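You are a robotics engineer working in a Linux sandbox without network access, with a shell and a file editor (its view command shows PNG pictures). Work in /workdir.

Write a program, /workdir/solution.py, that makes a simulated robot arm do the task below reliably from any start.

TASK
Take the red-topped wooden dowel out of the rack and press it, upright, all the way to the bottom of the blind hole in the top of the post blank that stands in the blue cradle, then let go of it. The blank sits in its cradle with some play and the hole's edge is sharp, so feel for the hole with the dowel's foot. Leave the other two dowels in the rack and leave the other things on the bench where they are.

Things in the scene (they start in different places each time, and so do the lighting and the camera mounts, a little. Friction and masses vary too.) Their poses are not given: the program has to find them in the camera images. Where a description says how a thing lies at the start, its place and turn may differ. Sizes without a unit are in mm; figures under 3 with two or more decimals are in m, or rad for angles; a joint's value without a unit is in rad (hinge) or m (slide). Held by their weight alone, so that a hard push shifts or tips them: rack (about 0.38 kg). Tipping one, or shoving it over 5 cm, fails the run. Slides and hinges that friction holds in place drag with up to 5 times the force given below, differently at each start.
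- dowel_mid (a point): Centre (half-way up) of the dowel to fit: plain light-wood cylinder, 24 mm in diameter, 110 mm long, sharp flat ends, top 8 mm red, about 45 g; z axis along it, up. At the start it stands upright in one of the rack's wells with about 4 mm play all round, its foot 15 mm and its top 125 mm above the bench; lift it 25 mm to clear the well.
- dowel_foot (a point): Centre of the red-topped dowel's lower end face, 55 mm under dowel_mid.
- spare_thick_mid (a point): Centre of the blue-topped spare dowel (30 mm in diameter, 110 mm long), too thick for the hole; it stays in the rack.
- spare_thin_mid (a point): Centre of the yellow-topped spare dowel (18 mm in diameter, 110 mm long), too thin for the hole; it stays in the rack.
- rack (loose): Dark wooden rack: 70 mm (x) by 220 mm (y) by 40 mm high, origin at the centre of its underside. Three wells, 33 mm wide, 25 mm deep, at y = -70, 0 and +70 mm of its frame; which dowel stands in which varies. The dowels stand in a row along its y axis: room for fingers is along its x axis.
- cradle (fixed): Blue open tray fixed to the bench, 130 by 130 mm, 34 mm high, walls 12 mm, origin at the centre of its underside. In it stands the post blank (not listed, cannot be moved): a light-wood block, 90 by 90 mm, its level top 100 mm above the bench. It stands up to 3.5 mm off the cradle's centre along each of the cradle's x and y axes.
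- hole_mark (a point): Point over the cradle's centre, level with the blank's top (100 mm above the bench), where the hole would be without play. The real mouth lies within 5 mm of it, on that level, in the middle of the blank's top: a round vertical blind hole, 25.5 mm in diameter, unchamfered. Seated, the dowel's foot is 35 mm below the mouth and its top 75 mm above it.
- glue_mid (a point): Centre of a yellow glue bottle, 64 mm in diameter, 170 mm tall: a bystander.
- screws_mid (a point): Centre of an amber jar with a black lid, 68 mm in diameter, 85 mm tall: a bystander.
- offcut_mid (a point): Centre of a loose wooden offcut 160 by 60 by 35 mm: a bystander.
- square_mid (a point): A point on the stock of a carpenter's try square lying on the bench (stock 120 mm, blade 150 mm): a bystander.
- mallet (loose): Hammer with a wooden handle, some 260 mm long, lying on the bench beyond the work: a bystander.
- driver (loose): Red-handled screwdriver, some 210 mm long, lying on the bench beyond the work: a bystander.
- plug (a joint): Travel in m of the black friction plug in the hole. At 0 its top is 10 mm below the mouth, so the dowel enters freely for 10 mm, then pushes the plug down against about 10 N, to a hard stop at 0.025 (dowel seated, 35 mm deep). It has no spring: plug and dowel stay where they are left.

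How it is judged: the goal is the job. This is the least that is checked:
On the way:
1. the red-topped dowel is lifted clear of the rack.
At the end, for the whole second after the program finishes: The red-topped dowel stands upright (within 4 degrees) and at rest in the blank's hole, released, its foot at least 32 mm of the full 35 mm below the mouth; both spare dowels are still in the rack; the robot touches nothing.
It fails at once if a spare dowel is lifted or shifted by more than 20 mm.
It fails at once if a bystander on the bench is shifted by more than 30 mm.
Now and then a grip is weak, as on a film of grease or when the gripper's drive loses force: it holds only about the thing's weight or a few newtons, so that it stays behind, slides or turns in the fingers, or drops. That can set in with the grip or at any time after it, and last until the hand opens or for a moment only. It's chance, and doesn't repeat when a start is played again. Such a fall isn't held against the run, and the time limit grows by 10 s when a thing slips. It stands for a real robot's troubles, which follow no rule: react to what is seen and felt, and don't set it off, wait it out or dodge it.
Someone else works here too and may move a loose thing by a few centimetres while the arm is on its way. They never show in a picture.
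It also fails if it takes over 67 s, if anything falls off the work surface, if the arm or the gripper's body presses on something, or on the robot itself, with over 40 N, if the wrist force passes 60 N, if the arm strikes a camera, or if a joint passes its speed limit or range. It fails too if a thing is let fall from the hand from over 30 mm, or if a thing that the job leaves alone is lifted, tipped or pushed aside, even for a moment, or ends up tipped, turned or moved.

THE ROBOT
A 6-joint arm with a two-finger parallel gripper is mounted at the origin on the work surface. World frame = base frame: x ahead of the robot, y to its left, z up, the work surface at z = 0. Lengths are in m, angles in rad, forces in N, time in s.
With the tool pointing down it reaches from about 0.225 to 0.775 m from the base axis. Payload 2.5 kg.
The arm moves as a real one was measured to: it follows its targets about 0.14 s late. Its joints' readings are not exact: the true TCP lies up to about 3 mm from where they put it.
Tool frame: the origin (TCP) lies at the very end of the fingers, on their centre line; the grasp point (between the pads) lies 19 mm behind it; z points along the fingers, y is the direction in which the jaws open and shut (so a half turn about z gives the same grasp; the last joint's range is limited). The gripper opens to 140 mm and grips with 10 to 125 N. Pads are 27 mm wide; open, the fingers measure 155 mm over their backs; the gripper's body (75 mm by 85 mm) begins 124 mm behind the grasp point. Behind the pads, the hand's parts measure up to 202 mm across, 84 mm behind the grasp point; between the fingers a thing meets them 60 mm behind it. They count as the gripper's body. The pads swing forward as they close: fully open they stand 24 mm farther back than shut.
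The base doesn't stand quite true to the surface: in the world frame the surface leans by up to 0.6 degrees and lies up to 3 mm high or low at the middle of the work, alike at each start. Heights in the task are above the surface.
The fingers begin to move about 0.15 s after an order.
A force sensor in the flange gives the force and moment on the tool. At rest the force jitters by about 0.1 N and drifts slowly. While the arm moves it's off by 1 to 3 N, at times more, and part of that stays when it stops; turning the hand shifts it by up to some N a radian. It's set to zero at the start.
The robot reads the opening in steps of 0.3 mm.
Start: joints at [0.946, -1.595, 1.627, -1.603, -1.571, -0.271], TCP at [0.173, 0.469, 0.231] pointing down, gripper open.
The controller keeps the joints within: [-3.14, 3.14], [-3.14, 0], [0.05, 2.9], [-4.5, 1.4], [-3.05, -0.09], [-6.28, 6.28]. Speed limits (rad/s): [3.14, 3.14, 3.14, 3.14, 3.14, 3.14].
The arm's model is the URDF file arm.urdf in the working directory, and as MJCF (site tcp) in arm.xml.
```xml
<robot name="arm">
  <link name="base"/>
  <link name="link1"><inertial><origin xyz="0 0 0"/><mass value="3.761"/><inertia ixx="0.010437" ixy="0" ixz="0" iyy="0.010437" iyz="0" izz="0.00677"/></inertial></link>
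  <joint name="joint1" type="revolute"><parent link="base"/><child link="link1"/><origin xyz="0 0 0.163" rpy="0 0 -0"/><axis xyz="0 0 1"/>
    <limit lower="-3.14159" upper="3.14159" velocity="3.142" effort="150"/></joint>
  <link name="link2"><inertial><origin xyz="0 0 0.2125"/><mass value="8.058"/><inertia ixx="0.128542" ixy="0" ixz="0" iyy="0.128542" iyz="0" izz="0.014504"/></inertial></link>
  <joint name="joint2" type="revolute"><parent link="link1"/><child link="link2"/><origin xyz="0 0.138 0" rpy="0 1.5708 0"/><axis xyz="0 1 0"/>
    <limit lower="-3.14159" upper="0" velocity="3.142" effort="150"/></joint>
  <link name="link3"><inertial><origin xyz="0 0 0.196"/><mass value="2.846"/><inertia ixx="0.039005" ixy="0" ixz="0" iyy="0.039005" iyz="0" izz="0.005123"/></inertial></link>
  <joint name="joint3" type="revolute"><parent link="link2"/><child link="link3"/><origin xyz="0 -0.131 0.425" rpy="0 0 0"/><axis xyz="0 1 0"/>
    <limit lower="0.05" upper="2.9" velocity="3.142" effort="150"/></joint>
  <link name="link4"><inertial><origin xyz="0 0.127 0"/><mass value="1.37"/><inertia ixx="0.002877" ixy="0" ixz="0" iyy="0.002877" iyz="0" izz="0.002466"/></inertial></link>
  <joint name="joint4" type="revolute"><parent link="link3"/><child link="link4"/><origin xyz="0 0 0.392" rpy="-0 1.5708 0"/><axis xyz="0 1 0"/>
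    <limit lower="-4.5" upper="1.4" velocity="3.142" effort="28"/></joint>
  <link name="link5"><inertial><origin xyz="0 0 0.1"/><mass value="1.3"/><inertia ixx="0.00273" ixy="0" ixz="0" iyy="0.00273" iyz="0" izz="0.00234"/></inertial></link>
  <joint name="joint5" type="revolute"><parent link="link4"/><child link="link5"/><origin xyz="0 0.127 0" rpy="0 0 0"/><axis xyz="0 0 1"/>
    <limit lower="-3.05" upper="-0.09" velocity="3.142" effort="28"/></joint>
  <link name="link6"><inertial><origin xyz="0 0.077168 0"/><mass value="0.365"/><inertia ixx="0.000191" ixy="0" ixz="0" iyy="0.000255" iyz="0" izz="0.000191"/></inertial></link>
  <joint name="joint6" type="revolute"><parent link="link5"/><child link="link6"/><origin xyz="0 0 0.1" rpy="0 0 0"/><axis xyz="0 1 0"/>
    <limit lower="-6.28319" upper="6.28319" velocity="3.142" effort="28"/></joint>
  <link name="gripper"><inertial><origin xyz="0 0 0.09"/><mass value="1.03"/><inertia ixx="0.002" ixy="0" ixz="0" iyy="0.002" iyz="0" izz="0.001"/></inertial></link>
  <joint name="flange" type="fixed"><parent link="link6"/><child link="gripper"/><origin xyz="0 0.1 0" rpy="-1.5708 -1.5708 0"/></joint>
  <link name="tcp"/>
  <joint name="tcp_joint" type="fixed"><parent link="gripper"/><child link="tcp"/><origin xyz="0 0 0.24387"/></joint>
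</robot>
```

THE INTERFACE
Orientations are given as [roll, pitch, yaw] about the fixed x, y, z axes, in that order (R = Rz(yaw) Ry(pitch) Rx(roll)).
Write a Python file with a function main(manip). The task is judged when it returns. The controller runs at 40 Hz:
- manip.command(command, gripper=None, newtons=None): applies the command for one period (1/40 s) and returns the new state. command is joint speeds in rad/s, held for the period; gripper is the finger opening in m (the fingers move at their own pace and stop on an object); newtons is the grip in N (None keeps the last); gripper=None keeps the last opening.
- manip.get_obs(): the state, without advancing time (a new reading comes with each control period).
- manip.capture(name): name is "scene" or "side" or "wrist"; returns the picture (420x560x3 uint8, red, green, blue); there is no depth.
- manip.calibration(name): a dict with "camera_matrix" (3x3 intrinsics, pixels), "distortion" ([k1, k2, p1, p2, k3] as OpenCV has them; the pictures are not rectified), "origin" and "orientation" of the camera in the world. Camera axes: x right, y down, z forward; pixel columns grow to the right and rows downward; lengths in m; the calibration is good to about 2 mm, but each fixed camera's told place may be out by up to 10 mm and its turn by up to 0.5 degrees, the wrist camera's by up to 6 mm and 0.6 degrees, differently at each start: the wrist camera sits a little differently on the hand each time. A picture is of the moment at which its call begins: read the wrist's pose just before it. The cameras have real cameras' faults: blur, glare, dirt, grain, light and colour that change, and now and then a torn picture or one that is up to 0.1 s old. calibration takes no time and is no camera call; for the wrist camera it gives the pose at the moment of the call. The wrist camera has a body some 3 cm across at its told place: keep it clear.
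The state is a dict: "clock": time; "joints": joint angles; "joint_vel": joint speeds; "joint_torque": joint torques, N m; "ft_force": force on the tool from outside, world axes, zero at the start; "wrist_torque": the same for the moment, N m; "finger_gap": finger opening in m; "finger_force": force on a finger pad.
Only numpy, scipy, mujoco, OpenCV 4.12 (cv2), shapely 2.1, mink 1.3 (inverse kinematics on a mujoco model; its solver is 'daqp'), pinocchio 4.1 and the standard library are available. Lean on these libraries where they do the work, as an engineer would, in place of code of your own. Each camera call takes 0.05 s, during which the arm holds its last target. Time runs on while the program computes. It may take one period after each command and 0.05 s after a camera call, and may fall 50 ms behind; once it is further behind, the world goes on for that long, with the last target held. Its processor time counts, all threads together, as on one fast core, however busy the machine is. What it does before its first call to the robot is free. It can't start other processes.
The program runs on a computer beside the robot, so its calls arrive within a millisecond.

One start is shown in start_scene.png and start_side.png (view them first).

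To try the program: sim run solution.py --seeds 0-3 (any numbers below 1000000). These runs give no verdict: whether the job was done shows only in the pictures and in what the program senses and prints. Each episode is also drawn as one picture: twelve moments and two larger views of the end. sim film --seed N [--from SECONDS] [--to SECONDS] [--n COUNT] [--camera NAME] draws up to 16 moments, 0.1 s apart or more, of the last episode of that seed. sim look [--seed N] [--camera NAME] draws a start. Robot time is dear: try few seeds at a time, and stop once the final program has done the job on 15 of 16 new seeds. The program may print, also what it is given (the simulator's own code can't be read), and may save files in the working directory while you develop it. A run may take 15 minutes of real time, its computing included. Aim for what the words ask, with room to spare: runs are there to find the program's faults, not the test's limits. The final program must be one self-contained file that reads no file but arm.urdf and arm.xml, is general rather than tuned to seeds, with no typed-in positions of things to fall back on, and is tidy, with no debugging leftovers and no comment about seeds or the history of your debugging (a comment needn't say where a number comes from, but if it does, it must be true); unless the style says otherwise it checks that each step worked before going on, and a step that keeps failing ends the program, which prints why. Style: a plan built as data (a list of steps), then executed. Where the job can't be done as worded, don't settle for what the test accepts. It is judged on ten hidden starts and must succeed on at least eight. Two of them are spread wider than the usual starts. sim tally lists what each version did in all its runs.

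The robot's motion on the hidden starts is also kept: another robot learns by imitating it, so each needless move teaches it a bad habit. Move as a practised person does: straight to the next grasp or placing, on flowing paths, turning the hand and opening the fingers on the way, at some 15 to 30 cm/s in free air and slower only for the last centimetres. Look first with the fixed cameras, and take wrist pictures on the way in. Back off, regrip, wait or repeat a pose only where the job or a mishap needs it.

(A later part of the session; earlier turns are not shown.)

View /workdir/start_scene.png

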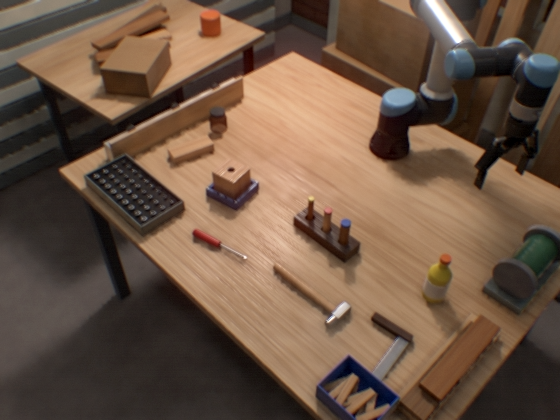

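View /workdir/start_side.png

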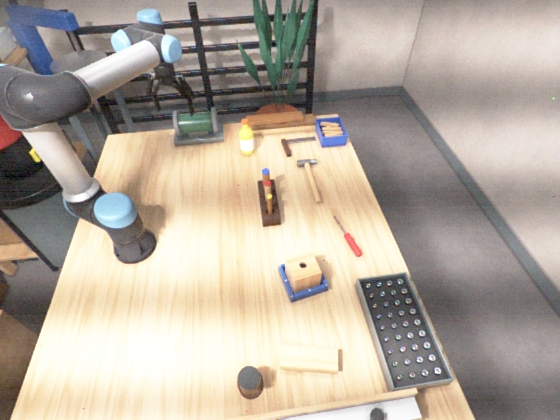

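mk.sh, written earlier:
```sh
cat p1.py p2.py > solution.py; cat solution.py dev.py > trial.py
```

```bash
cd /workdir && cat p2.py
```

```bash
cd /workdir && cat p1.py; cat dev.py; cat mk.sh
```

```text


# ---------------------------------------------------------------- motion

class Route:
    """A path through `points` with rounded corners, run at a smooth pace while the hand turns.

    `leads` gives each corner's rounding, before and after it. The last `landing[0]` m are run
    at no more than `landing[1]` m/s. While it runs, `aim` moves its end and `gate` keeps it
    that far short of its end.
    """

    def __init__(self, points, leads, start_turn, end_turn, landing=(0.0, 0.0), end_speed=0.0,
                 turning=(0.0, 0.8), top_speed=FREE_SPEED):
        t = np.linspace(0, 1, 40)[:, None]
        knots = [points[0]]
        for corner, following, (before, after) in zip(points[1:], points[2:], leads):
            back, on = knots[-1] - corner, following - corner
            share = 1.0 if following is points[-1] else 0.5
            a = corner + unit(back) * min(before, norm(back))
            b = corner + unit(on) * min(after, share * norm(on))
            knots.extend((1 - t) ** 2 * a + 2 * t * (1 - t) * corner + t ** 2 * b)
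        knots = np.array(knots + [points[-1]])
        lengths = np.r_[0, np.cumsum(np.linalg.norm(np.diff(knots, axis=0), axis=1) + 1e-7)]
        self.start_turn, self.turning = start_turn, turning
        self.spin = Rotation.from_matrix(end_turn @ start_turn.T).as_rotvec()
        lengths *= max(1.0, 0.1 * norm(self.spin) / lengths[-1])        # a turn on the spot takes time too
        self.length = lengths[-1]
        self.marks = np.linspace(0, self.length, int(self.length / 0.002) + 5)
        self.path = np.column_stack([np.interp(self.marks, lengths, k) for k in knots.T])

        spacing = self.marks[1]
        bend = np.linalg.norm(np.gradient(np.gradient(self.path, spacing, axis=0), spacing, axis=0), axis=1)
        spin_rate = norm(self.spin) * np.gradient(self.turned(self.marks), spacing)
        limits = np.minimum(np.sqrt(1.3 * ACCELERATION / (bend + 1e-6)), TURN_SPEED / (spin_rate + 1e-6))
        limits = np.clip(limits, 0.002, top_speed)
        if landing[0]:
            last = self.marks > self.length - landing[0]
            limits[last] = np.minimum(limits[last], landing[1])
        limits[-1] = end_speed
        for i in range(len(limits) - 2, -1, -1):
            limits[i] = min(limits[i], np.sqrt(limits[i + 1] ** 2 + 2 * ACCELERATION * spacing))
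        self.limits = limits
        self.run = self.speed = self.gate = 0.0
        self.wanted, self.shift, self.drift = np.zeros((3, 3))

    def turned(self, run):
        t = np.clip((run / self.length - self.turning[0]) / (self.turning[1] - self.turning[0]), 0, 1)
        return t * t * (3 - 2 * t)

    def aim(self, end):
        self.wanted = end - self.path[-1]

    @property
    def left(self):
        return self.length - self.run

    @property
    def off_aim(self):
        return norm(self.wanted - self.shift)

    @property
    def done(self):
        return self.left <= 0

    def tick(self):
        limit = max(np.interp(self.run + self.speed * DT, self.marks, self.limits), 0.01)
        if self.gate:
            limit = min(limit, np.sqrt(2 * ACCELERATION * max(self.left - self.gate - self.speed * DT, 0)))
        self.speed = np.clip(limit, self.speed - 2.5 * ACCELERATION * DT, self.speed + ACCELERATION * DT)
        self.run = min(self.run + self.speed * DT, self.length)
        pull = 196 * (self.wanted - self.shift) - 28 * self.drift      # critically damped
        self.drift = self.drift + pull * min(1, 1.5 * ACCELERATION / (norm(pull) + 1e-9)) * DT
        self.shift = self.shift + self.drift * DT
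        place = np.array([np.interp(self.run, self.marks, k) for k in self.path.T])
        return place + self.shift, turn(self.turned(self.run) * self.spin) @ self.start_turn


class Arm:
    """Cartesian control of the tool, its cameras and its sense of touch."""

    def __init__(self, manip):
        model = mujoco.MjModel.from_xml_path("arm.xml")
        self.target, self.probe = mink.Configuration(model), mink.Configuration(model)
        self.task = mink.FrameTask("tcp", "site", position_cost=1.0, orientation_cost=0.3)
        self.limits = [mink.ConfigurationLimit(model)]
        self.manip, self.state = manip, manip.get_obs()
        self.target.update(self.state["joints"])
        self.goal, self.goal_turn = self.pose()
        self.settled_z = self.goal[2]       # the height that the lagging arm is being held to now
        self.hand = (None, None)
        self.mount = None
        self.forces, self.bias = deque([np.zeros(3)], 6), np.zeros(3)

    @property
    def clock(self):
        return self.state["clock"]

    @property
    def force(self):
        return self.state["ft_force"] - self.bias

    def tare(self):
        self.bias = np.median(self.forces, 0)

    def pose(self, joints=None):
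        self.probe.update(self.state["joints"] if joints is None else joints)
        pose = self.probe.get_transform_frame_to_world("tcp", "site").as_matrix()
        return pose[:3, 3], pose[:3, :3]

    def speed(self):
        ahead = self.pose(self.state["joints"] + 0.01 * self.state["joint_vel"])[0]
        return norm(ahead - self.pose()[0]) / 0.01

    def solve(self, configuration, place, rotation, rounds):
        self.task.set_target(mink.SE3.from_rotation_and_translation(mink.SO3.from_matrix(rotation), place))
        for _ in range(rounds):
            velocity = mink.solve_ik(configuration, [self.task], DT, "daqp", 1e-6, limits=self.limits)
            configuration.integrate_inplace(velocity, DT)

    def can_reach(self, places, rotation):
        """Whether the tool can pass `places`, ending turned to `rotation`, well inside the arm's range."""
        route = Route([self.goal, *places], [(0.03, 0.03)] * (len(places) - 1), self.goal_turn, rotation)
        self.probe.update(self.target.q)
        for i in np.linspace(0, len(route.path) - 1, 25).astype(int):
            self.solve(self.probe, route.path[i], turn(route.turned(route.marks[i]) * route.spin) @ self.goal_turn, 3)
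            q = self.probe.q
            wrist = self.probe.get_transform_frame_to_world("link5", "body").translation()
            reached = self.probe.get_transform_frame_to_world("tcp", "site").translation()
            if (norm(reached - route.path[i]) > 0.002 or norm(wrist[:2]) < 0.2 or not 0.35 < q[2] < 2.65
                    or not -3.6 < q[3] < -0.3 or not -2.7 < q[4] < -0.45 or abs(q[5]) > 5.5):
                return False
        return True

    def send(self, place, rotation=None):
        """Order the tool to a pose for one period."""
        self.goal = place
        self.goal_turn = self.goal_turn if rotation is None else rotation
        before, then = self.target.q, self.clock
        self.solve(self.target, self.goal, self.goal_turn, 2)
        speeds = (self.target.q - before) / DT
        speeds *= min(1.0, MAX_JOINT_SPEED / (np.abs(speeds).max() + 1e-9))
        self.target.update(before + speeds * DT)
        self.state = self.manip.command(speeds, *self.hand)
        self.forces.append(self.state["ft_force"])
        self.settled_z += (place[2] - self.settled_z) * (1 - np.exp((then - self.clock) / (ARM_LAG + DT / 2)))

    def wait(self, seconds, until=lambda: False):
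        end = self.clock + seconds
        while self.clock < end and not until():
            self.send(self.goal)

    def look(self, name):
        told = self.manip.calibration(name)
        image = self.manip.capture(name)
        image = smooth(image) if name == "wrist" else cv2.GaussianBlur(np.float32(image), (0, 0), 0.7)
        return View(image, told["camera_matrix"], told["distortion"], told["origin"],
                    Rotation.from_euler("xyz", told["orientation"]).as_matrix())

    def look_from_wrist(self):
        """The wrist picture, posed in the world's frame and in the tool's."""
        place, rotation = self.pose(self.manip.get_obs()["joints"])
        view = self.look("wrist")
        origin, facing = self.mount or (rotation.T @ (view.origin - place), rotation.T @ view.rotation)
        return view.posed(place + rotation @ origin, rotation @ facing), view.posed(origin, facing)

    def follow(self, route, watch=None, interval=None, check=None):
        """Run a route. `watch` gets a wrist picture every `interval()` s, `check` runs every period."""
        looked = self.clock
        while not route.done:
            before = self.goal
            if watch and self.clock - looked > interval() and route.left > 4 * DT * route.speed:
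                # A picture holds the target for two periods: lead by one and catch up by one.
                route.tick()
                self.send(*route.tick())
                looked = self.clock
                watch(*self.look_from_wrist())
                route.tick()
            self.send(*route.tick())
            if norm(self.force) < 0.4 * BUMP_FORCE:
                self.bias = self.bias + 0.05 * self.force       # the sensor's zero wanders on the way
            elif norm(self.force) > BUMP_FORCE and unit(self.force) @ unit(self.goal - before) < 0.3:
                self.send(self.pose()[0] + 0.002 * unit(self.force))
                raise Mishap("the hand bumped into something", "back off")
            if check:
                check()

    def move(self, place, rotation=None, speed=FREE_SPEED):
        rotation = self.goal_turn if rotation is None else rotation
        self.follow(Route([self.goal, place], [], self.goal_turn, rotation, turning=(0, 1), top_speed=speed))

    def stiffness(self):
        """A high estimate of the arm's vertical stiffness, which falls with its reach."""
        return 14e3 * 0.6 / max(norm(self.goal[:2]), 0.3)

    def lean(self, force, speed, sideways=np.zeros(3), caution=1.0, free=0.0):
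        """Go down for one period, slowly enough to stop at `force` in spite of the arm's lag.

        `free` is how far the way is known to be clear; `caution` is below 1 where no hard stop is near.
        """
        stiffness = self.stiffness()
        coming = self.force[2] + caution * stiffness * max(self.settled_z - self.goal[2] - free, -0.001)
        step = np.clip(0.5 * (force - coming) / stiffness, -0.002, speed * DT)
        self.send(self.goal + sideways - step * Z)

    def give(self):
        """A step that yields to a sideways force."""
        push = at_height(self.force, 0.0)
        return unit(push) * min(max(norm(push) - 1.0, 0) * 1.5e-5, 1.5e-4)


# ---------------------------------------------------------------- the job

Grasp = namedtuple("Grasp", "place rotation opening leaning")
Sighting = namedtuple("Sighting", "camera place error")


class Job:
    """What is known about the work, and the steps of the plan."""

    def __init__(self, manip):
        self.arm = Arm(manip)
        self.hole = self.cap = self.jaws = None     # in the world
        self.held_cap = self.held_foot = None       # in the tool frame, as gripped
        self.slide = 0.0                            # of the dowel out of the fingers since then
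        self.sightings = []                         # of the hole
        self.width = 2 * DOWEL_RADIUS               # of the dowel between the pads
        self.rack = self.lost_at = None
        self.surveyed = None                        # the cap's place by the fixed cameras
        self.cradle = X                             # its x axis; looked for only when it matters
        self.floor = RACK_FLOOR                     # the height on which the dowel last stood
        self.axis, self.tried = None, []            # of a fallen dowel, top to foot; grasps tried on it
        self.carrying_on = None                     # the step to go on with after a bump with the dowel held
        self.in_hole = False
        self.plug_top = None                        # the foot's height on meeting the plug

    def say(self, text):
        print(f"{self.arm.clock:5.1f} s  {text}")

    # What the hand holds.

    def foot(self):
        place, rotation = self.arm.pose()
        return place + rotation @ (self.held_foot + self.slide * Z)

    def over(self, spot):
        """Where the tool must be for the dowel's foot to be at `spot`."""
        return spot - self.arm.goal_turn @ (self.held_foot + self.slide * Z)

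    def depth(self):
        """Of the foot below the hole's mouth."""
        return self.hole[2] - self.foot()[2]

    def grip_is_weak(self):
        return self.arm.state["finger_force"] < 0.6 * GRIP_FORCE

    def holding(self):
        return -0.007 < self.arm.state["finger_gap"] - self.width < 0.0025

    def close(self):
        """Close the fingers; True if they meet the dowel and hold it firmly."""
        arm = self.arm
        arm.hand = (0.0, GRIP_FORCE)
        arm.wait(1.0, lambda: arm.state["finger_force"] > 5 and arm.state["finger_gap"] < self.width + 0.0005)
        arm.wait(0.1, lambda: not self.grip_is_weak())
        return self.holding() and not self.grip_is_weak()

    def check_held(self):
        if not self.holding():
            raise Mishap("the dowel has left the fingers", "back off")

    def measure_slide(self, view):
        """Update how far the dowel has slid in the fingers."""
        guesses = grid(self.held_cap + 0.010 * Z, (Z, Y), (0.036, 0.001), 0.001)
        cap, share = find_cap(view, guesses, (Y, Z), held=True)
        if share > 0.65:
            slide = cap[2] - self.held_cap[2]
            self.slide = slide if abs(slide) > 0.002 else 0.0

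    # Where the hole is.

    def sight_hole(self, world, tool=None):
        """Look for the hole in a wrist picture; `tool` is given when the dowel is in the hand."""
        hidden = tool and held_mask(tool, self.held_cap + self.slide * Z, self.held_foot + self.slide * Z)
        place, share = find_hole(world, self.hole, 0.009 if len(self.sightings) > 1 else 0.027, hidden)
        if share > (0.36 if tool else 0.8):
            aside = norm((self.foot() - place)[:2]) if tool else 0.1
            error = norm([0.0003, 0.015 * aside, 0.004 * self.arm.speed(), 0.005 * max(0.55 - share, 0)])
            self.sightings.append(Sighting(world.origin, place, error))
            self.hole = self.hole_at(self.hole[2])

    def hole_at(self, height):
        """The hole's place by all sightings, given its height; stale pictures count for little."""
        if not self.sightings:
            return at_height(self.hole, height)
        cameras, places, errors = map(np.array, zip(*self.sightings))
        rays = places - cameras
        places = places + rays * ((height - places[:, 2]) / rays[:, 2])[:, None]
        apart = np.linalg.norm(places[:, None] - places, axis=2)
        place = places[(np.log1p((apart / errors) ** 2).sum(1)).argmin()]
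        for _ in range(4):
            weights = 1 / (errors ** 2 + 0.5 * ((places - place) ** 2).sum(1))
            place = weights @ places / weights.sum()
        return place

    # The steps.

    def survey(self):
        """Calibrate the wrist camera on the fingers, and find the rack and the hole roughly."""
< truncated lines 310-541 >
...2] + 0.035))
        arm.wait(0.15)

    def inspect(self):
        """Check that the dowel stayed where it was pressed to."""
        for _ in range(3):
            world, _ = self.arm.look_from_wrist()
            cap, share = find_cap(world, grid(self.cap, (X, Y), (0.015, 0.015), 0.002), (X, Y))
            if share > 0.6 and norm(cap - self.cap) < 0.005:
                return
        raise Mishap("the dowel isn't seen seated", "back off")

    # The steps after a mishap.

    def regrip(self):
        """Open, and come round the standing dowel again, upright and at the proper height."""
        arm = self.arm
        if self.in_hole:
            self.floor = self.foot()[2]
        self.cap = at_height(self.foot(), self.floor + DOWEL_LENGTH)
        self.let_go()
        arm.move(self.cap - GRIP_DEPTH * Z, pointing_down(arm.goal_turn[:, 1], arm.goal_turn))
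        arm.wait(0.2)
        for _ in range(2):
            guesses = grid(self.cap, (X, Y), (0.014, 0.014), 0.002)
            cap, share = find_cap(arm.look_from_wrist()[0], guesses, (X, Y))
            if share > 0.5:
                if norm(cap - self.cap) > 0.002 and not self.in_hole:
                    arm.move(cap - GRIP_DEPTH * Z)
                self.cap = cap
                return
        raise Mishap("the dowel isn't standing between the fingers", "back off")

    def set_down(self, spot):
        """Lower the foot on to `spot`, until it is felt there or the dowel must be giving way."""
        arm = self.arm
        if norm(self.foot() - spot) > 0.009:
            arm.move(self.over(spot + 0.008 * Z), speed=0.12)
        arm.wait(0.2)
        arm.tare()
        while arm.force[2] < 1.5 and self.foot()[2] > spot[2] - 0.008:
            arm.lean(TOUCH_FORCE, 0.02)
            self.check_held()
        self.floor, self.in_hole = spot[2], False

    def put_back(self):
        """Return a dowel that has only just been lifted to where it stood."""
        self.arm.wait(0.2)
        self.check_held()
        self.measure_slide(self.arm.look_from_wrist()[1])
        self.set_down(at_height(self.cap, self.floor))

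    def beside_hole(self, rotation):
        return self.hole + 0.029 * unit(at_height(rotation[:, 1], 0.0))

    def stand_on_blank(self):
        """Stand the dowel on the flat of the blank, beside the hole."""
        arm = self.arm
        spot = self.beside_hole(arm.goal_turn)
        if self.foot()[2] < spot[2] + 0.006:
            arm.move(self.over(at_height(self.foot(), spot[2] + 0.008)))
        self.set_down(spot)

    def back_off(self):
        """Get clear, with the dowel if it is still held."""
        arm = self.arm
        if self.holding() and arm.hand[0] == 0:
            arm.move(arm.goal + 0.03 * Z)
            return self.carrying_on
        self.lost_at, self.width = arm.goal, 2 * DOWEL_RADIUS
        if arm.goal[2] < 0.2:
            arm.move(arm.goal - 0.07 * arm.goal_turn[:, 2], speed=0.15)
        self.in_hole = False

    def look_down_on(self, spot, patience=0):
        """A wrist picture from above with `spot` near its middle, and the line of sight to the cap.

        Up to `patience` more pictures are taken while the dowel is still rolling.
        """
        arm = self.arm
        rotation = pointing_down(arm.goal_turn[:, 1], arm.goal_turn)
        place = at_height(spot - 0.035 * rotation[:, 0] - 0.018 * rotation[:, 1], 0.0)
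        place = at_height(unit(place) * np.clip(norm(place), 0.3, 0.71), LOOKOUT)
        if arm.goal[2] > 0.2:
            arm.move(place, rotation)
        else:
            arm.follow(Route([arm.goal, at_height(arm.goal, LOOKOUT), place], [(0.06, 0.06)],
                             arm.goal_turn, rotation, turning=(0.2, 1.0)))
        arm.hand = (WIDE_OPEN, GRIP_FORCE)
        arm.wait(0.7, lambda: arm.state["finger_gap"] > 0.11)
        arm.wait(0.25)
        world, tool = arm.look_from_wrist()
        hidden = open_hand_mask(tool)
        ray = red_ray(world, hidden)
        for _ in range(patience):
            if ray is None:
                break
            arm.wait(0.3)
            world, before = arm.look_from_wrist()[0], ray
            ray = red_ray(world, hidden)
            if ray is not None and norm(ray - before) < 0.002:
                break
        return world, ray

    def find(self):
        """Look round for the dowel and take its pose from two wrist pictures."""
        ahead = self.arm.goal_turn[:, 0]
        for spot in [self.lost_at + d * ahead for d in (0.0, 0.17, -0.17)] + [self.rack, self.hole]:
            first, ray = self.look_down_on(spot, patience=12)
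            if ray is None:
                continue
            top, axis = fit_fallen([first], first.at_height(ray, DOWEL_RADIUS), [0.0])
            middle, side = top + 0.02 * axis, np.cross(axis, Z)
            side *= np.sign(side @ (middle - first.origin))
            for step in (0.075, -0.09):
                second, other = self.look_down_on(middle + step * side)
                if other is not None and abs(side @ (second.origin - first.origin)) > 0.04:
                    band, miss = meet(first.origin, ray, second.origin, other)
                    if miss < 0.006 and -0.015 < band[2] < 0.225:
                        if band[2] < 0.034:     # lower than it could lie on anything but the bench
                            band = (first.at_height(ray, DOWEL_RADIUS) + second.at_height(other, DOWEL_RADIUS)) / 2
                        self.lost_at = band
                        return self.size_up([first, second], band)
        raise Mishap("the dowel is nowhere to be seen", "survey")

    def size_up(self, views, band):
        """Work out how the found dowel lies, and so which step comes next."""
        top, axis = fit_fallen(views, band, np.radians(np.arange(-30, 91, 5)))
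        in_well = abs(band[2] - RACK_CAPS) < 0.012 and norm((band - self.rack)[:2]) < 0.12
        self.in_hole = band[2] > 0.16 and norm((band - self.hole)[:2]) < (0.008 if self.sightings else 0.02)
        if in_well or band[2] > 0.16 or axis[2] < -0.95:
            if not self.in_hole:
                self.floor = RACK_FLOOR if in_well else band[2] + 0.002 - DOWEL_LENGTH
            elif self.plug_top is None:
                self.floor = self.plug_top = self.hole[2] - PLUG_DEPTH
            self.cap = at_height(band, self.floor + DOWEL_LENGTH)
            return "reach"
        self.cap, self.axis = at_height(top, band[2]), axis
        for view in views:
            self.sight_hole(view)
        if not self.sightings:
            self.sight_hole(self.look_down_on(self.hole)[0])
        if not self.sightings:
            raise Mishap("the hole can't be seen", "find")
        for view in views:
            x = find_cradle(view, self.hole)
            self.cradle = self.cradle if x is None else x
        return "pick up"

    def clearance(self, points):
        """The least distance from `points` to the rack, its dowels, the cradle and the blank."""
        boxes = [(self.rack, self.jaws, 0.035, 0.110, RACK_TOP),
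                 (self.rack, self.jaws, 0.018, 0.088, RACK_CAPS),
                 (self.hole, self.cradle, 0.068, 0.068, CRADLE_TOP),
                 (self.hole, self.cradle, 0.045, 0.045, BLANK_TOP)]
        return min((abs((points - at_height(centre, 0.0)) @ np.column_stack([x, np.cross(Z, x), Z])) - size)
                   .max(1).min() for centre, x, *size in boxes)

    def fallen_grasps(self):
        """Ways to grasp the fallen dowel, best first.

        With the hand leaning towards its top it can be stood up at once. Where there is no room
        for that, an upright hand takes it crosswise or by its ends, to lay it somewhere better.
        """
        level = unit(at_height(self.axis, 0.0))
        across = np.cross(Z, level)
        ways = [(np.radians(lean), along, 0.0, False) for lean in (35, 20, 50) for along in (0.04, 0.025, 0.06)]
        ways += [(0.0, along, 0.0, False) for along in (0.055, 0.025, 0.085)]
        ways += [(0.0, 0.055, aside, True) for aside in (0.0, -0.006, 0.006)]
        grasps = []
        for way, flip in itertools.product(ways, (1, -1)):
            lean, along, aside, endwise = way
            y, z = flip * (level if endwise else across), np.sin(lean) * level - np.cos(lean) * Z
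            rotation, opening = np.column_stack([np.cross(y, z), y, z]), 0.132 if endwise else 0.044
            lowest = 0.016 if endwise else 0.002 - PAD_HALF_WIDTH * np.sin(lean)    # wide pads stand back
            place = self.cap + along * self.axis + aside * across - (DOWEL_RADIUS + lowest) * Z
            room = self.clearance(place + hand_points(opening) @ rotation.T)
            if room > 0 and way not in self.tried and (not lean or z @ self.axis > 0.25):
                spin = Rotation.from_matrix(rotation @ self.arm.goal_turn.T).magnitude()
                merit = (min(room, 0.01) / 0.002 - 4 * abs(lean - 0.61) - 30 * abs(along - 0.04)
                         - 0.3 * spin - endwise)
                grasps.append((merit, way, Grasp(place, rotation, opening, bool(lean))))
        return [(way, grasp) for _, way, grasp in sorted(grasps, key=lambda g: -g[0])]

    def pick_up(self):
        """Grasp the fallen dowel in the best way that the arm can reach."""
        arm = self.arm
        for way, (place, rotation, opening, leaning) in self.fallen_grasps():
            if arm.can_reach([place - 0.15 * rotation[:, 2], place], rotation):
                self.tried.append(way)
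                break
        else:
            raise Mishap("there is no way to grasp the fallen dowel", "find")
        arm.hand = (opening, GRIP_FORCE)
        near = place + 0.012 * Z
        above = near + rotation[:, 2] * (0.21 - near[2]) / rotation[2, 2]
        turned_by = 1 - 0.14 / (norm(above - arm.goal) + norm(near - above))
        arm.follow(Route([arm.goal, above, near], [(0.06, 0.05)], arm.goal_turn, rotation,
                         landing=(0.045, 0.035), turning=(0.0, turned_by)))
        arm.wait(0.1)
        arm.tare()
        while arm.force[2] < 2.5 and arm.pose()[0][2] > place[2]:
            arm.lean(TOUCH_FORCE, 0.02)
        if arm.pose()[0][2] > place[2] + 0.011:
            raise Mishap("something is in the fingers' way", "back off")
        self.width = DOWEL_LENGTH if opening > DOWEL_LENGTH else 2 * DOWEL_RADIUS
        swing = 0.008 if opening > DOWEL_LENGTH else 0.001      # of the pads, forward, as they close
        arm.send(at_height(arm.goal, arm.pose()[0][2] + swing + 0.0015))
        if not self.close():
            arm.hand = (opening, GRIP_FORCE)
            arm.wait(0.4)
            raise Mishap("the fingers didn't get hold of the dowel", "back off")
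        self.carrying_on = "stand up" if leaning else "lay out"
        place, rotation = arm.pose()
        self.held_cap = rotation.T @ (self.cap - place) * [1, 0, 1]
        self.held_foot = self.held_cap + DOWEL_LENGTH * unit(rotation.T @ self.axis * [1, 0, 1])
        self.slide = 0.0
        return self.carrying_on

    def lay_out(self):
        """Lay the dowel on the clearest bench in front of the robot, its top not towards the base."""
        arm = self.arm
        spots = grid(0.41 * X, (X, Y), (0.08, 0.24), 0.04)
        spot = max(spots, key=lambda s: min(self.clearance(s + 0.07 * ring(12)), 0.09) - 0.05 * norm(s - arm.goal))
        yaw = np.arctan2(np.cross(self.axis, -spot)[2], self.axis @ -spot)
        rotation = turn(np.sign(yaw) * max(abs(yaw) - np.pi / 2, 0.0) * Z) @ arm.goal_turn
        end = at_height(spot, arm.goal[2] - (self.cap + 0.055 * self.axis)[2] + DOWEL_RADIUS)
        arm.follow(Route([arm.goal, at_height(arm.goal, 0.17), at_height(end, 0.17), end + 0.012 * Z],
                         [(0.03, 0.03), (0.03, 0.03)], arm.goal_turn, rotation, landing=(0.02, 0.04),
                         turning=(0.25, 0.8)), check=self.check_held)
        arm.wait(0.1)
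        arm.tare()
        while arm.force[2] < 2.0 and arm.goal[2] > end[2] - 0.01:
            arm.lean(TOUCH_FORCE, 0.02)
        self.let_go()
        self.lost_at, self.tried = spot, []

    def stand_up(self):
        """Lift the dowel, turn it upright and bring it over the blank."""
        arm = self.arm
        axis = arm.goal_turn @ unit(self.held_foot - self.held_cap)
        upright = Rotation.align_vectors([-Z], [axis])[0].as_matrix() @ arm.goal_turn
        for swing in np.radians([0, 30, -30, 60, -60, 90, -90, 120, -120, 150, -150]):
            rotation = turn(swing * Z) @ upright
            end = self.beside_hole(rotation) + 0.012 * Z - rotation @ self.held_foot
            level = end[2] + 0.06
            points = [arm.goal, at_height(arm.goal, level), at_height(end, level), end]
            if arm.can_reach(points[1:], rotation):
                length = sum(norm(b - a) for a, b in zip(points, points[1:]))
                turning = (0.6 * max(level - arm.goal[2], 0.0) / length, 1 - 0.03 / length)
                arm.follow(Route(points, [(0.05, 0.05), (0.04, 0.03)], arm.goal_turn, rotation, turning=turning),
                           check=self.check_held)
                return
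        raise Mishap("the arm can't turn the dowel upright", "stand up")

    def stop(self):
        """Leave a dowel that is in the hole there, with the hand clear of it."""
        if self.in_hole and self.holding():
            with suppress(Mishap):
                self.release()


# A step goes on to `then` unless its action names another; the program ends at its `tries`-th failure.
Step = namedtuple("Step", "name action then tries")

PLAN = [
    Step("survey", Job.survey, "reach", 4),
    Step("reach", Job.reach, "grip", 4),
    Step("grip", Job.grip, "carry", 4),
    Step("carry", Job.carry, "enter", 5),
    Step("enter", Job.enter, "press", 3),
    Step("press", Job.press, "release", 4),
    Step("release", Job.release, "inspect", 2),
    Step("inspect", Job.inspect, None, 2),
    # Only after a mishap:
    Step("regrip", Job.regrip, "grip", 2),
    Step("put back", Job.put_back, "regrip", 2),
    Step("stand on blank", Job.stand_on_blank, "regrip", 2),
    Step("look for hole", Job.look_for_hole, "enter", 2),
    Step("back off", Job.back_off, "find", 3),
    Step("find", Job.find, None, 2),
    Step("pick up", Job.pick_up, "stand up", 3),
    Step("lay out", Job.lay_out, "find", 2),
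    Step("stand up", Job.stand_up, "stand on blank", 3),
]


def main(manip):
    job, steps, failures = Job(manip), {step.name: step for step in PLAN}, Counter()
    name = PLAN[0].name
    while name:
        step = steps[name]
        job.say(name)
        try:
            name = step.action(job) or step.then
        except Mishap as mishap:
            failures[name] += 1
            job.say(f"{name}: {mishap}")
            if failures[name] >= step.tries:
                job.say(f"giving up: '{name}' failed {step.tries} times")
                return job.stop()
            name = mishap.resume
    job.say("done")
```

```text
"""Take the red-topped dowel from the rack and press it home in the blank's hole.

The fixed cameras give rough places and the wrist camera refines them on the way in;
the hole's mouth, the plug and the hard stop are found by touch. PLAN, at the end of the
file, lists the steps. Units are m, rad, N and s.
"""
import itertools
from collections import Counter, deque, namedtuple
from contextlib import suppress

import cv2
import mink
import mujoco
import numpy as np
from scipy.optimize import least_squares, minimize
from scipy.spatial.transform import Rotation

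cv2.setNumThreads(1)

# The work.
DOWEL_RADIUS, DOWEL_LENGTH, CAP_LENGTH = 0.012, 0.110, 0.008
RACK_FLOOR, RACK_TOP, WELL_PITCH = 0.015, 0.040, 0.070
BLANK_TOP, HOLE_RADIUS, HOLE_DEPTH, PLUG_DEPTH = 0.100, 0.01275, 0.035, 0.010
CRADLE_TOP = 0.034
RACK_CAPS = RACK_FLOOR + DOWEL_LENGTH

# The robot.
DT = 0.025
ARM_LAG = 0.12
REACH = 0.80
MAX_JOINT_SPEED = 2.6
FREE_SPEED, TURN_SPEED, ACCELERATION = 0.27, 1.2, 0.7
OPENING, WIDE_OPEN = 0.066, 0.140
GRIP_FORCE, FIRM_GRIP = 60.0, 120.0
GRIP_DEPTH = 0.043                  # fingertips below the dowel's top
LOOKOUT = 0.28                      # height from which the hand looks for a lost dowel
TOUCH_FORCE, SEARCH_FORCE, PRESS_FORCE, BUMP_FORCE = 36.0, 4.5, 55.0, 14.0

# An open pad as the wrist camera sees it, in the tool frame; its edges look PAD_BLEED px thinner.
PAD_HALF_WIDTH, PAD_INNER, PAD_OUTER, PAD_TIP, PAD_BLEED = 0.0136, 0.070, 0.0779, -0.0218, 1.7

X, Y, Z = np.eye(3)


class Mishap(Exception):
    """A step did not work; `resume` names the step to go on with."""

    def __init__(self, why, resume):
        super().__init__(why)
        self.resume = resume


def norm(v):
    return float(np.linalg.norm(v))


def unit(v):
    return v / np.maximum(np.linalg.norm(v, axis=-1, keepdims=True), 1e-12)


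def at_height(point, z):
    return np.array([point[0], point[1], z])


def turn(rotvec):
    return Rotation.from_rotvec(rotvec).as_matrix()


def pointing_down(jaws, near):
    """Tool orientation with the jaws along +-`jaws`, whichever is nearer to orientation `near`."""
    y = unit(at_height(jaws, 0.0))
    y = y if y @ near[:, 1] >= 0 else -y
    return np.column_stack([np.cross(y, -Z), y, -Z])


def hand_points(opening):
    """Points on the outside of the fingers, knuckles, body and camera, in the tool frame."""
    back = opening / 2 + 0.008
    outline = [(0.014, back, 0.0), (0.014, back, -0.03), (0.014, back + 0.012, -0.06),
               (0.02, back + 0.035, -0.1), (0.038, 0.05, -0.145), (0.04, 0.045, -0.2)]
    return np.array([(i * x, j * y, z) for x, y, z in outline for i in (-1, 1) for j in (-1, 1)]
                    + [(0.1, 0.018, -0.21)])


# ---------------------------------------------------------------- pictures

class View:
    """A picture and the camera's pose in some frame (the world's or the tool's)."""

    def __init__(self, image, matrix, distortion, origin, rotation):
        self.image, self.matrix, self.distortion = image, matrix, distortion
        self.origin, self.rotation = origin, rotation

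    def posed(self, origin, rotation):
        return View(self.image, self.matrix, self.distortion, origin, rotation)

    def project(self, points):
        c = (np.asarray(points) - self.origin) @ self.rotation
        depth = np.maximum(c[..., 2], 1e-3)
        x, y = c[..., 0] / depth, c[..., 1] / depth
        if self.distortion.any():       # cv2.projectPoints is too slow for whole maps
            k1, k2, p1, p2, k3 = self.distortion
            r = np.minimum(x * x + y * y, 1.5)
            gain = 1 + r * (k1 + r * (k2 + r * k3))
            x, y = (x * gain + 2 * p1 * x * y + p2 * (r + 2 * x * x),
                    y * gain + 2 * p2 * x * y + p1 * (r + 2 * y * y))
        m = self.matrix
        return np.stack([m[0, 0] * x + m[0, 2], m[1, 1] * y + m[1, 2]], -1)

    def ray(self, pixel):
        flat = cv2.undistortPoints(np.float64([[pixel]]), self.matrix, self.distortion).ravel()
        return unit(self.rotation @ np.r_[flat, 1.0])

    def at_height(self, ray, z):
        return self.origin + ray * (z - self.origin[2]) / ray[2]


def sample(picture, pixels):
    chart = pixels.astype(np.float32).reshape(len(pixels), -1, 2)
    values = cv2.remap(picture, chart, None, cv2.INTER_LINEAR, borderMode=cv2.BORDER_REPLICATE)
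    return values.reshape(pixels.shape[:-1] + picture.shape[2:])


def smooth(image):
    """The picture as floats, rid of hot pixels and some grain."""
    return cv2.GaussianBlur(cv2.medianBlur(image, 3).astype(np.float32), (0, 0), 0.8)


def log_colours(image):
    """Log of each colour plane, relative to the bench wood that fills most of the picture."""
    planes = cv2.split(cv2.log(image + 6))
    return [p - np.median(p[::8, ::8]) for p in planes]


def redness(r, g, b):
    return np.clip(r - g - np.maximum(g - b, 0), 0, 0.6)


def linear_colours(image):
    """Each colour plane over the bench wood's; on this scale shade doesn't move an edge."""
    return [p / (np.median(p[::8, ::8]) + 1) for p in cv2.split(image)]


def brightness(image):
    return cv2.cvtColor(image, cv2.COLOR_RGB2GRAY) + 6


def find_edges(feature, pixels, normals, reach):
    """Along each normal, the point where `feature` falls fastest, and its values either side."""
    steps = np.arange(-reach, reach + 0.1, 0.5)
    profiles = sample(feature, pixels[:, None] + normals[:, None] * steps[:, None])
    fall = -np.gradient(cv2.GaussianBlur(profiles, (7, 1), 1.2), axis=1)
    rows, k = np.arange(len(pixels)), fall[:, 1:-1].argmax(1) + 1
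    a, b, c = fall[rows, k - 1], fall[rows, k], fall[rows, k + 1]
    offset = steps[k] + 0.5 * np.clip(0.5 * (a - c) / np.minimum(a - 2 * b + c, -1e-9), -1, 1)
    edges = pixels + normals * offset[:, None]
    inside, outside = sample(feature, np.array([edges - 2.5 * normals, edges + 2.5 * normals]))
    return edges, inside, outside


def grid(centre, axes, spans, step):
    """Points round `centre`, out to +-span along each axis."""
    ticks = [np.arange(-s, s + step / 2, step) for s in spans]
    return centre + np.stack(np.meshgrid(*ticks), -1).reshape(-1, len(ticks)) @ np.array(axes)


def ring(count):
    """Horizontal unit vectors all round."""
    angles = np.linspace(0, 2 * np.pi, count, endpoint=False)
    return np.column_stack([np.cos(angles), np.sin(angles), np.zeros(count)])


def fit_outline(view, feature, outline, outward, guesses, axes, contrast, hidden=None):
    """Place a rigid outline, inside which `feature` is higher than outside by `contrast`.

    Takes the best of `guesses` and refines it along `axes`. Returns the place and the share
    of the outline that was seen there. Pixels set in `hidden` are left out.
    """
    def shown(pixels):
        return np.ones(pixels.shape[:-1], bool) if hidden is None else sample(hidden, pixels) == 0

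    coarse = guesses[:, None] + outline[::2]
    inner, outer = (view.project(coarse + d * outward[::2]) for d in (-0.002, 0.002))
    steps = np.clip(sample(feature, inner) - sample(feature, outer), -contrast, 2 * contrast)
    place = guesses[(steps * shown(inner) * shown(outer)).sum(1).argmax()]
    axes, bleed, share = np.array(axes) * 1e-3, 0.0, 0.0
    for reach in (5, 3):
        pixels = view.project(place + outline)
        normals = unit(view.project(place + outline + 1e-4 * outward) - pixels)
        edges, inside, outside = find_edges(feature, pixels, normals, reach)
        good = (inside - outside > contrast) & shown(pixels - 2 * normals) & shown(pixels + 2 * normals)
        if good.sum() < 8:
            return place, 0.0
        moves = [((view.project(place + outline + a) - pixels) * normals).sum(1) for a in axes]
        slopes = np.column_stack(moves + [np.ones(len(pixels))])[good]
        gaps = ((edges - pixels) * normals).sum(1)[good]
        prior = np.diag([0.05] * len(axes) + [1.0])
        system, wanted = np.vstack([slopes, prior]), np.r_[gaps, np.zeros(len(prior))]
        fit = least_squares(lambda x: system @ x - wanted, np.zeros(len(prior)), lambda x: system.copy(),
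                            loss="soft_l1", f_scale=0.4, max_nfev=12)
        place, bleed = place + fit.x[:-1] @ axes, fit.x[-1]
        share = (np.abs(fit.fun[:len(gaps)]) < 1.0).sum() / len(pixels)
    return place, share if abs(bleed) < 2.5 else 0.0


def find_cap(view, guesses, axes, held=False):
    """Centre of the upright dowel's top face, and the share of its outline seen.

    A held dowel is looked for in the tool frame, by the far rim, which the pads leave free.
    """
    outward = ring(96 if held else 48)
    if held:
        outward = outward[outward[:, 0] < -0.65]
    facing = outward @ (view.origin - guesses.mean(0)) > DOWEL_RADIUS
    outline = DOWEL_RADIUS * outward - CAP_LENGTH * facing[:, None] * Z
    return fit_outline(view, redness(*linear_colours(view.image)), outline, outward, guesses, axes, 0.05)


def find_foot(view, guess):
    """Centre of the held dowel's foot (tool frame), where it shows against something dark."""
    outward = ring(80)
    outward = outward[outward @ unit(at_height(view.origin - guess, 0.0)) > 0]
    wood = view.image @ np.float32([1, 1, -1])
    wood /= np.median(sample(wood, view.project(guess - 0.012 * Z + 0.7 * DOWEL_RADIUS * outward))) + 1
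    return fit_outline(view, wood, DOWEL_RADIUS * outward, outward,
                       grid(guess, (X, Y), (0.006, 0.002), 0.001), (X, Y), 0.15)


def find_hole(view, guess, span, hidden):
    """Centre of the hole's mouth, at the height of `guess`; and the share seen."""
    outward = ring(72)
    return fit_outline(view, -cv2.log(brightness(view.image)), HOLE_RADIUS * outward, outward,
                       grid(guess, (X, Y), (span, span), 0.0015), (X, Y), 0.3, hidden)


def find_cradle(view, hole):
    """The cradle's x axis, by where its blue walls show; None if they aren't in the picture."""
    r, g, b = linear_colours(view.image)
    blue = np.maximum(b - np.maximum(r, g), 0)
    axes = ring(120)[:30]
    wall = np.linspace(-0.058, 0.058, 21)[:, None]
    scores = [sum(sample(blue, view.project(at_height(hole, CRADLE_TOP) + side * 0.058 * a + wall * b)).mean()
                  for side in (-1, 1) for a, b in ((x, np.cross(Z, x)), (np.cross(Z, x), x))) for x in axes]
    return axes[np.argmax(scores)] if max(scores) > 0.05 else None


def held_mask(view, cap, foot):
    """Pixels hidden by the hand and the dowel in it; `view` is in the tool frame."""
    mask = np.zeros(view.image.shape[:2], np.uint8)
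    rim = (DOWEL_RADIUS + 0.001) * ring(24)
    dowel = view.project(np.vstack([cap + rim, foot + rim])).round().astype(np.int32)
    cv2.fillConvexPoly(mask, cv2.convexHull(dowel), 255)
    mask[int(view.project(PAD_HALF_WIDTH * X)[1]) - 3:] = 255
    return mask


def open_hand_mask(view):
    """Pixels on or next to the wide open fingers; `view` is in the tool frame."""
    mask = np.zeros(view.image.shape[:2], np.uint8)
    pad = (-0.016, 0.016), (PAD_INNER - 0.003, PAD_OUTER + 0.003), (PAD_TIP + 0.003, -0.09)
    knuckles = (-0.022, 0.022), (0.04, 0.105), (-0.082, -0.15)
    for box, side in itertools.product((pad, knuckles), (-1, 1)):
        corners = view.project(np.array(list(itertools.product(*box))) * [1, side, 1])
        cv2.fillConvexPoly(mask, cv2.convexHull(corners.round().astype(np.int32)), 255)
    return mask


def red_ray(view, hidden):
    """Line of sight to the reddest patch that is in full view and small enough to be the cap."""
    r, g, b = linear_colours(view.image)
    paint = redness(r, g, b)
    mask = cv2.morphologyEx(np.uint8((paint > 0.07) & (r > 1.35 * g)), cv2.MORPH_CLOSE, np.ones((5, 5)))
    count, labels, stats, centres = cv2.connectedComponentsWithStats(mask)
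    found = []
    for i in range(1, count):
        left, top, width, height, area = stats[i]
        inside = min(left, top, mask.shape[1] - left - width, mask.shape[0] - top - height) > 1
        if inside and area > 35 and max(width, height) < 50:
            patch = labels == i
            orange = (g - b)[patch].mean() > 0.2 * (r - g)[patch].mean()
            if paint[patch].max() > 0.16 and not orange and not hidden[patch].any():
                found.append((paint[patch].sum(), i))
    return view.ray(centres[max(found)[1]]) if found else None


def meet(origin_a, ray_a, origin_b, ray_b):
    """Where two lines of sight come closest, and how close."""
    a, b = np.linalg.lstsq(np.column_stack([ray_a, -ray_b]), origin_b - origin_a, rcond=None)[0]
    on_a, on_b = origin_a + a * ray_a, origin_b + b * ray_b
    return (on_a + on_b) / 2, norm(on_a - on_b)


def heading(yaw, dip):
    yaw, dip = np.broadcast_arrays(yaw, dip)
    return np.stack([np.cos(yaw) * np.cos(dip), np.sin(yaw) * np.cos(dip), -np.sin(dip)], -1)


def fit_fallen(views, band, dips):
    """Pose of a dowel in any attitude whose red band is near `band`: its top, and the way to its foot."""
    layers = []
    for view in views:
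        paint = redness(*linear_colours(view.image))
        peak = sample(paint, view.project(grid(band, (X, Y), (0.008, 0.008), 0.002))).max()
        layers.append((view, cv2.log(view.image + 6), paint / (peak + 0.02)))
    along = np.linspace(0.014, DOWEL_LENGTH - 0.006, 18)[:, None]
    across = np.linspace(-0.6, 0.6, 5)[:, None] * DOWEL_RADIUS

    def evidence(bands, axes):
        axes, total = axes[:, None], 0.0
        tops = bands[:, None] - CAP_LENGTH / 2 * axes
        for view, colours, paint in layers:
            def step(points, out):
                inner, outer = (sample(colours, view.project(points + d * out)) for d in (-0.002, 0.002))
                return np.sqrt(np.linalg.norm((inner - outer).mean(1), axis=-1) + 0.02)

            sight = unit(tops - view.origin)
            side = unit(np.cross(axes, sight))
            for part in np.split(along, 3):
                left, right = (step(tops + part * axes + DOWEL_RADIUS * out, out) for out in (side, -side))
                total = total + 2 * np.sqrt(left * right)
            onward = unit(axes - (axes * sight).sum(-1, keepdims=True) * sight)
            bulge = 0.9 * DOWEL_RADIUS * abs((axes * sight).sum(-1, keepdims=True)) * onward
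            total = total + 2 * step(tops + DOWEL_LENGTH * axes + bulge + across * side, onward)
            stripe, body = (sample(paint, view.project(bands[:, None] + 1.4 * across * side + d)).mean(1)
                            for d in (0.0, bulge + 0.009 * onward))
            total = total + 4 * (stripe - body)
        return total

    axes = heading(*np.meshgrid(np.radians(np.arange(0, 360, 2.0)), dips)).reshape(-1, 3)
    axes = axes[band[2] + DOWEL_LENGTH * axes[:, 2] > min(-0.002, band[2] - 0.001)]
    shifts = [0.003 * unit(np.cross(axes, Z)) * k for k in (-1, 0, 1)]
    level = abs(axes[:, 2]) < 0.01      # by far the likeliest, above all with the band on the bench
    scores = np.array([evidence(band + shift, axes) for shift in shifts]) + level * (3.0 if band[2] < 0.02 else 0.8)
    k, best = np.unravel_index(scores.argmax(), scores.shape)

    def posed(x):
        tilt = 0.0 if level[best] else x[4]
        swing = turn(0.03 * (x[3] * Z + tilt * unit(np.cross(Z, axes[best]))))
        return band + shifts[k][best] + 0.002 * x[:3], swing @ axes[best]

    def cost(x):
        return 0.03 * x @ x - evidence(*(part[None] for part in posed(x)))[0]

    x = np.zeros(5)
    if len(views) > 1:
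        x = minimize(cost, x, method="Nelder-Mead",
                     options={"initial_simplex": np.vstack([x, np.eye(5)]), "maxfev": 120}).x
    middle, axis = posed(x)
    return middle - CAP_LENGTH / 2 * axis, axis


def fit_mount(view):
    """The wrist camera's true pose in the tool frame, from the outline of the open pads."""
    w, inner, outer, tip = PAD_HALF_WIDTH, PAD_INNER, PAD_OUTER, PAD_TIP
    sides = [((w, outer, tip - 0.004), (w, outer, tip - 0.04), 14, Y),
             ((w, inner + 0.0025, tip), (w, outer - 0.002, tip), 5, Z),
             ((0.8 * w, inner, tip), (-0.8 * w, inner, tip), 14, -Y),
             ((-w, inner, tip - 0.004), (-w, inner, tip - 0.04), 14, -Y)]
    points, normals = [], []
    for (a, b, count, out), mirror in itertools.product(sides, ([1, 1, 1], [1, -1, 1])):
        line = np.linspace(a, b, count) * mirror
        first, last, beyond = view.project([line[0], line[-1], line[0] + 1e-3 * out * mirror])
        normal = unit((last - first)[::-1] * [1, -1])
        points.append(line)
        normals.append(np.tile(normal * np.sign(normal @ (beyond - first)), (count, 1)))
    points, normals = np.vstack(points), np.vstack(normals)

    def moved(x):
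        return view.posed(view.origin + 0.003 * x[:3], turn([0.001, 0.001, 0.005] * x[3:6]) @ view.rotation)

    def misfit(x):
        gaps = ((moved(x).project(points) - edges) * normals).sum(1) - PAD_BLEED + x[6]
        return np.r_[gaps, 0.3 * x]

    dark = -brightness(view.image)
    pixels = view.project(points) - PAD_BLEED * normals
    for pad in (points[:, 1] > 0, points[:, 1] < 0):
        trials = pixels[pad] + grid(np.zeros(2), np.eye(2), (27, 24), 1.5)[:, None]
        steps = sample(dark, trials - 2 * normals[pad]) - sample(dark, trials + 2 * normals[pad])
        pixels[pad] = trials[np.sqrt(np.maximum(steps, 0)).sum(1).argmax()]
    x = np.zeros(7)
    for tolerance in (5.0, 0.4):
        edges = find_edges(dark, pixels, normals, 4)[0]
        x = least_squares(misfit, x, loss="soft_l1", f_scale=tolerance, max_nfev=20).x
        pixels = moved(x).project(points) - PAD_BLEED * normals
    fits = np.percentile(np.abs(misfit(x)), 75) < 1.0 and norm(0.003 * x[:3]) < 0.010
    return moved(x) if fits else None


class Bench:
    """Top-down maps of the bench within reach, made from the fixed cameras' pictures."""

    CELL = 0.005
    xs, ys = np.meshgrid(np.arange(0.15, 0.86, CELL), np.arange(-0.62, 0.62, CELL))
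    reachable = (np.hypot(xs, ys) < REACH) & (np.hypot(xs, ys) > 0.25)
    u, v = np.meshgrid(*[np.arange(-17, 18) * CELL] * 2)
    YAWS = np.radians(np.arange(-90, 90, 7.5))
    ON_RACK = list(itertools.product((-0.098, 0.0, 0.098), (-0.022, 0.022)))
    OFF_RACK = list(itertools.product((-0.08, 0.08), (-0.052, 0.052))) + [(-0.128, 0.0), (0.128, 0.0)]
    ORDERS = list(itertools.permutations(range(3)))     # wells of the red, blue and yellow caps

    @classmethod
    def colours(cls, view, z):
        points = np.dstack([cls.xs, cls.ys, np.full_like(cls.xs, z)])
        return log_colours(sample(view.image, view.project(points)))

    @classmethod
    def blur(cls, chart, sigma):
        return cv2.GaussianBlur(chart, (0, 0), sigma / cls.CELL)

    @classmethod
    def ring_mean(cls, chart, inner, outer):
        radius = np.hypot(cls.u, cls.v)
        kernel = ((radius > inner) & (radius < outer)).astype(np.float32)
        return cv2.filter2D(chart, -1, kernel / kernel.sum())

    @classmethod
    def spots(cls, chart):
        return cv2.dilate(np.maximum(chart - cls.blur(chart, 0.02), 0), np.ones((3, 3)))

    @classmethod
    def peak(cls, charts):
        """The place that the cameras' charts agree on best, and each one's own peak cell near it."""
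        charts = [c * cls.reachable for c in charts]
        agreed = np.prod([cv2.dilate(c, np.ones((7, 7))) + 0.1 * c.max() for c in charts], 0)
        row, col = np.unravel_index(agreed.argmax(), agreed.shape)
        near = np.maximum(abs(cls.xs - cls.xs[row, col]), abs(cls.ys - cls.ys[row, col])) < 0.032
        cells = [np.unravel_index((c * near).argmax(), c.shape) for c in charts]
        scores = np.array([c[cell] for c, cell in zip(charts, cells)]) + 1e-9
        places = np.array([[cls.xs[cell], cls.ys[cell], 0.0] for cell in cells])
        return scores @ places / scores.sum(), cells, scores

    @classmethod
    def hole(cls, views):
        """A dark spot on a light face above a blue tray; None if there is none."""
        charts = []
        for view in views:
            r, g, b = cls.colours(view, 0.028)
            tray = cls.ring_mean(np.clip(b - np.maximum(r, g), 0, 0.8), 0.045, 0.085)
            light = sum(cls.colours(view, BLANK_TOP)) / 3
            disc = cv2.getStructuringElement(cv2.MORPH_ELLIPSE, (9, 9))
            spot = np.minimum(cv2.morphologyEx(light, cv2.MORPH_BLACKHAT, disc), 1)
            spot = np.maximum(cls.blur(spot, 0.004) - cls.ring_mean(spot, 0.02, 0.035), 0)
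            charts.append(spot * tray * np.clip(1 + cls.ring_mean(light, 0.02, 0.035), 0, 1))
        place, _, scores = cls.peak(charts)
        return at_height(place, BLANK_TOP) if scores.max() > 0.02 else None

    @classmethod
    def rack(cls, views):
        """A dark box under three coloured caps: its centre, its y axis and the red cap's place."""
        rows = np.column_stack([-np.sin(cls.YAWS), np.cos(cls.YAWS), 0 * cls.YAWS])
        layers = []
        for view in views:
            dark = cls.blur(np.clip(-sum(cls.colours(view, 0.028)) / 3, 0, 1), 0.006)
            r, g, b = cls.colours(view, RACK_CAPS)
            caps = redness(r, g, b), np.clip(b - np.maximum(r, g), 0, 0.8), np.clip(g - b, 0, 0.6)
            layers.append((dark, [cls.spots(c) for c in caps]))

        def fit(dark, caps, cells):
            """Scores of a rack centred on each of `cells`, as [yaw, order, cell]."""
            pixels = np.float32(cells)[:, ::-1]
            along = np.float32(rows[:, None, :2] / cls.CELL)
            across = along[..., ::-1] * np.float32([1, -1])
            inside, outside = (np.mean([sample(dark, pixels + a * along + b * across) for a, b in probes], 0)
                               for probes in (cls.ON_RACK, cls.OFF_RACK))
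            wells = [[sample(c, pixels + i * WELL_PITCH * along) for i in (-1, 0, 1)] for c in caps]
            return np.stack([np.maximum(inside - outside, 0) * sum(w[i] for w, i in zip(wells, order))
                             for order in cls.ORDERS], 1)

        charts = []
        for dark, caps in layers:
            likely = cls.reachable & (dark >= np.percentile(dark[cls.reachable], 90))
            charts.append(np.zeros_like(dark))
            charts[-1][likely] = fit(dark, caps, np.argwhere(likely)).max((0, 1))
        centre, cells, scores = cls.peak(charts)
        if scores.max() < 0.06:
            return None
        votes = sum(fit(*layer, [cell])[..., 0] for layer, cell in zip(layers, cells))
        yaw, order = np.unravel_index(votes.argmax(), votes.shape)
        red = centre + (cls.ORDERS[order][0] - 1) * WELL_PITCH * rows[yaw]
        return centre, rows[yaw], at_height(red, RACK_CAPS)


# ---- development recorder
import pickle as _pk, time as _tm, traceback as _tb
_main=main
DROP=[]
WEAK=''
MISS=0
SHIFT=0
class _Rec:
    def __init__(s,m): s.m=m; s.log=[]; s.pics=[]; s.tag=''; s.job=None; s.dropped=0; s.weak=0; s.until=-1; s.frac=None
    def get_obs(s): return s.m.get_obs()
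    def calibration(s,n): return s.m.calibration(n)
    def capture(s,n):
        o=s.m.get_obs(); c=s.m.calibration(n); im=s.m.capture(n); s.pics.append((s.tag,n,o,c,im)); return im
    def command(s,c,g=None,n=None):
        if DROP and s.tag=='carry' and not s.dropped:
            a=s.job.arm; f=np.linalg.norm((a.goal-s.job.cap)[:2])/np.linalg.norm((s.job.hole-s.job.cap)[:2])
            if s.frac is None: s.frac=DROP[int(s.job.hole[0]*1e5)%len(DROP)]
            if f>s.frac and a.goal[2]>.12: s.dropped=1; s.until=a.clock+.3; print('   FORCED DROP',a.clock,s.frac,a.goal)
        if s.job.arm.clock<s.until: g=.03
        if WEAK and not s.dropped:
            if s.tag.startswith(WEAK): s.weak=1
            if s.weak and g>0: s.dropped=1
            elif s.weak: g=.0238
        o=s.m.command(c,g,n); a=s.job.arm; s.log.append((s.tag,o,c,a.goal.copy(),a.bias.copy(),s.job.slide)); return o
_say=Job.say
def _s(self,t):
    r=self.arm.manip; r.job=self; r.tag=t[:8]; _say(self,t)
    np.set_printoptions(precision=2,suppress=True)
    if t=='enter': print('   aim foot',self.held_foot*1e3,'cap',self.held_cap*1e3,'hole',self.hole*1e3,[(tuple(((s.place-self.hole)[:2]*1e3).round(1).tolist()),round(s.error*1e3,1)) for s in self.sightings]); r.aim=self.hole.copy()
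    if t=='enter' and MISS and not hasattr(r,'missed'):
        r.missed=1; self.held_foot=self.held_foot+MISS*np.array([.8,-.6,0]); self.arm.move(self.over(self.hole+.005*Z))
    if t=='press' : print('   foot-aim (tool)',self.arm.goal_turn.T@(self.foot()-r.aim)*1e3)
    if t=='release': print('   foot-aim (tool)',self.arm.goal_turn.T@(self.foot()-r.aim)*1e3, self.arm.force)
    if t=='reach' and SHIFT and not hasattr(r,'sh'):
        r.sh=1; k=self.cap[0]*1e4; self.cap=self.cap+SHIFT*np.array([np.cos(k),np.sin(k),0]); print('   shift',np.cos(k),np.sin(k))
    if t=='reach': print('   ',self.cap*1e3,self.hole*1e3,self.arm.mount and self.arm.mount[0]*1e3)
    if t=='pick up': print('    lying',self.cap*1e3,self.axis)
    if t=='grip': print('   ',self.cap*1e3)
Job.say=_s
def main(manip):
    r=_Rec(manip)
    try: _main(r)
    except Exception: print(_tb.format_exc())
    finally:
        f='d/r%d.pkl'%(_tm.time()*100%1e8); print(f); _pk.dump((r.log,r.pics),open(f,'wb'))
cat p1.py p2.py > solution.py; cat solution.py dev.py > trial.py
sed 's/^DROP=\[\]/DROP=[-1,.05,.15,.3,.45,.6,.75,.9,.97]/' trial.py > drop.py
```

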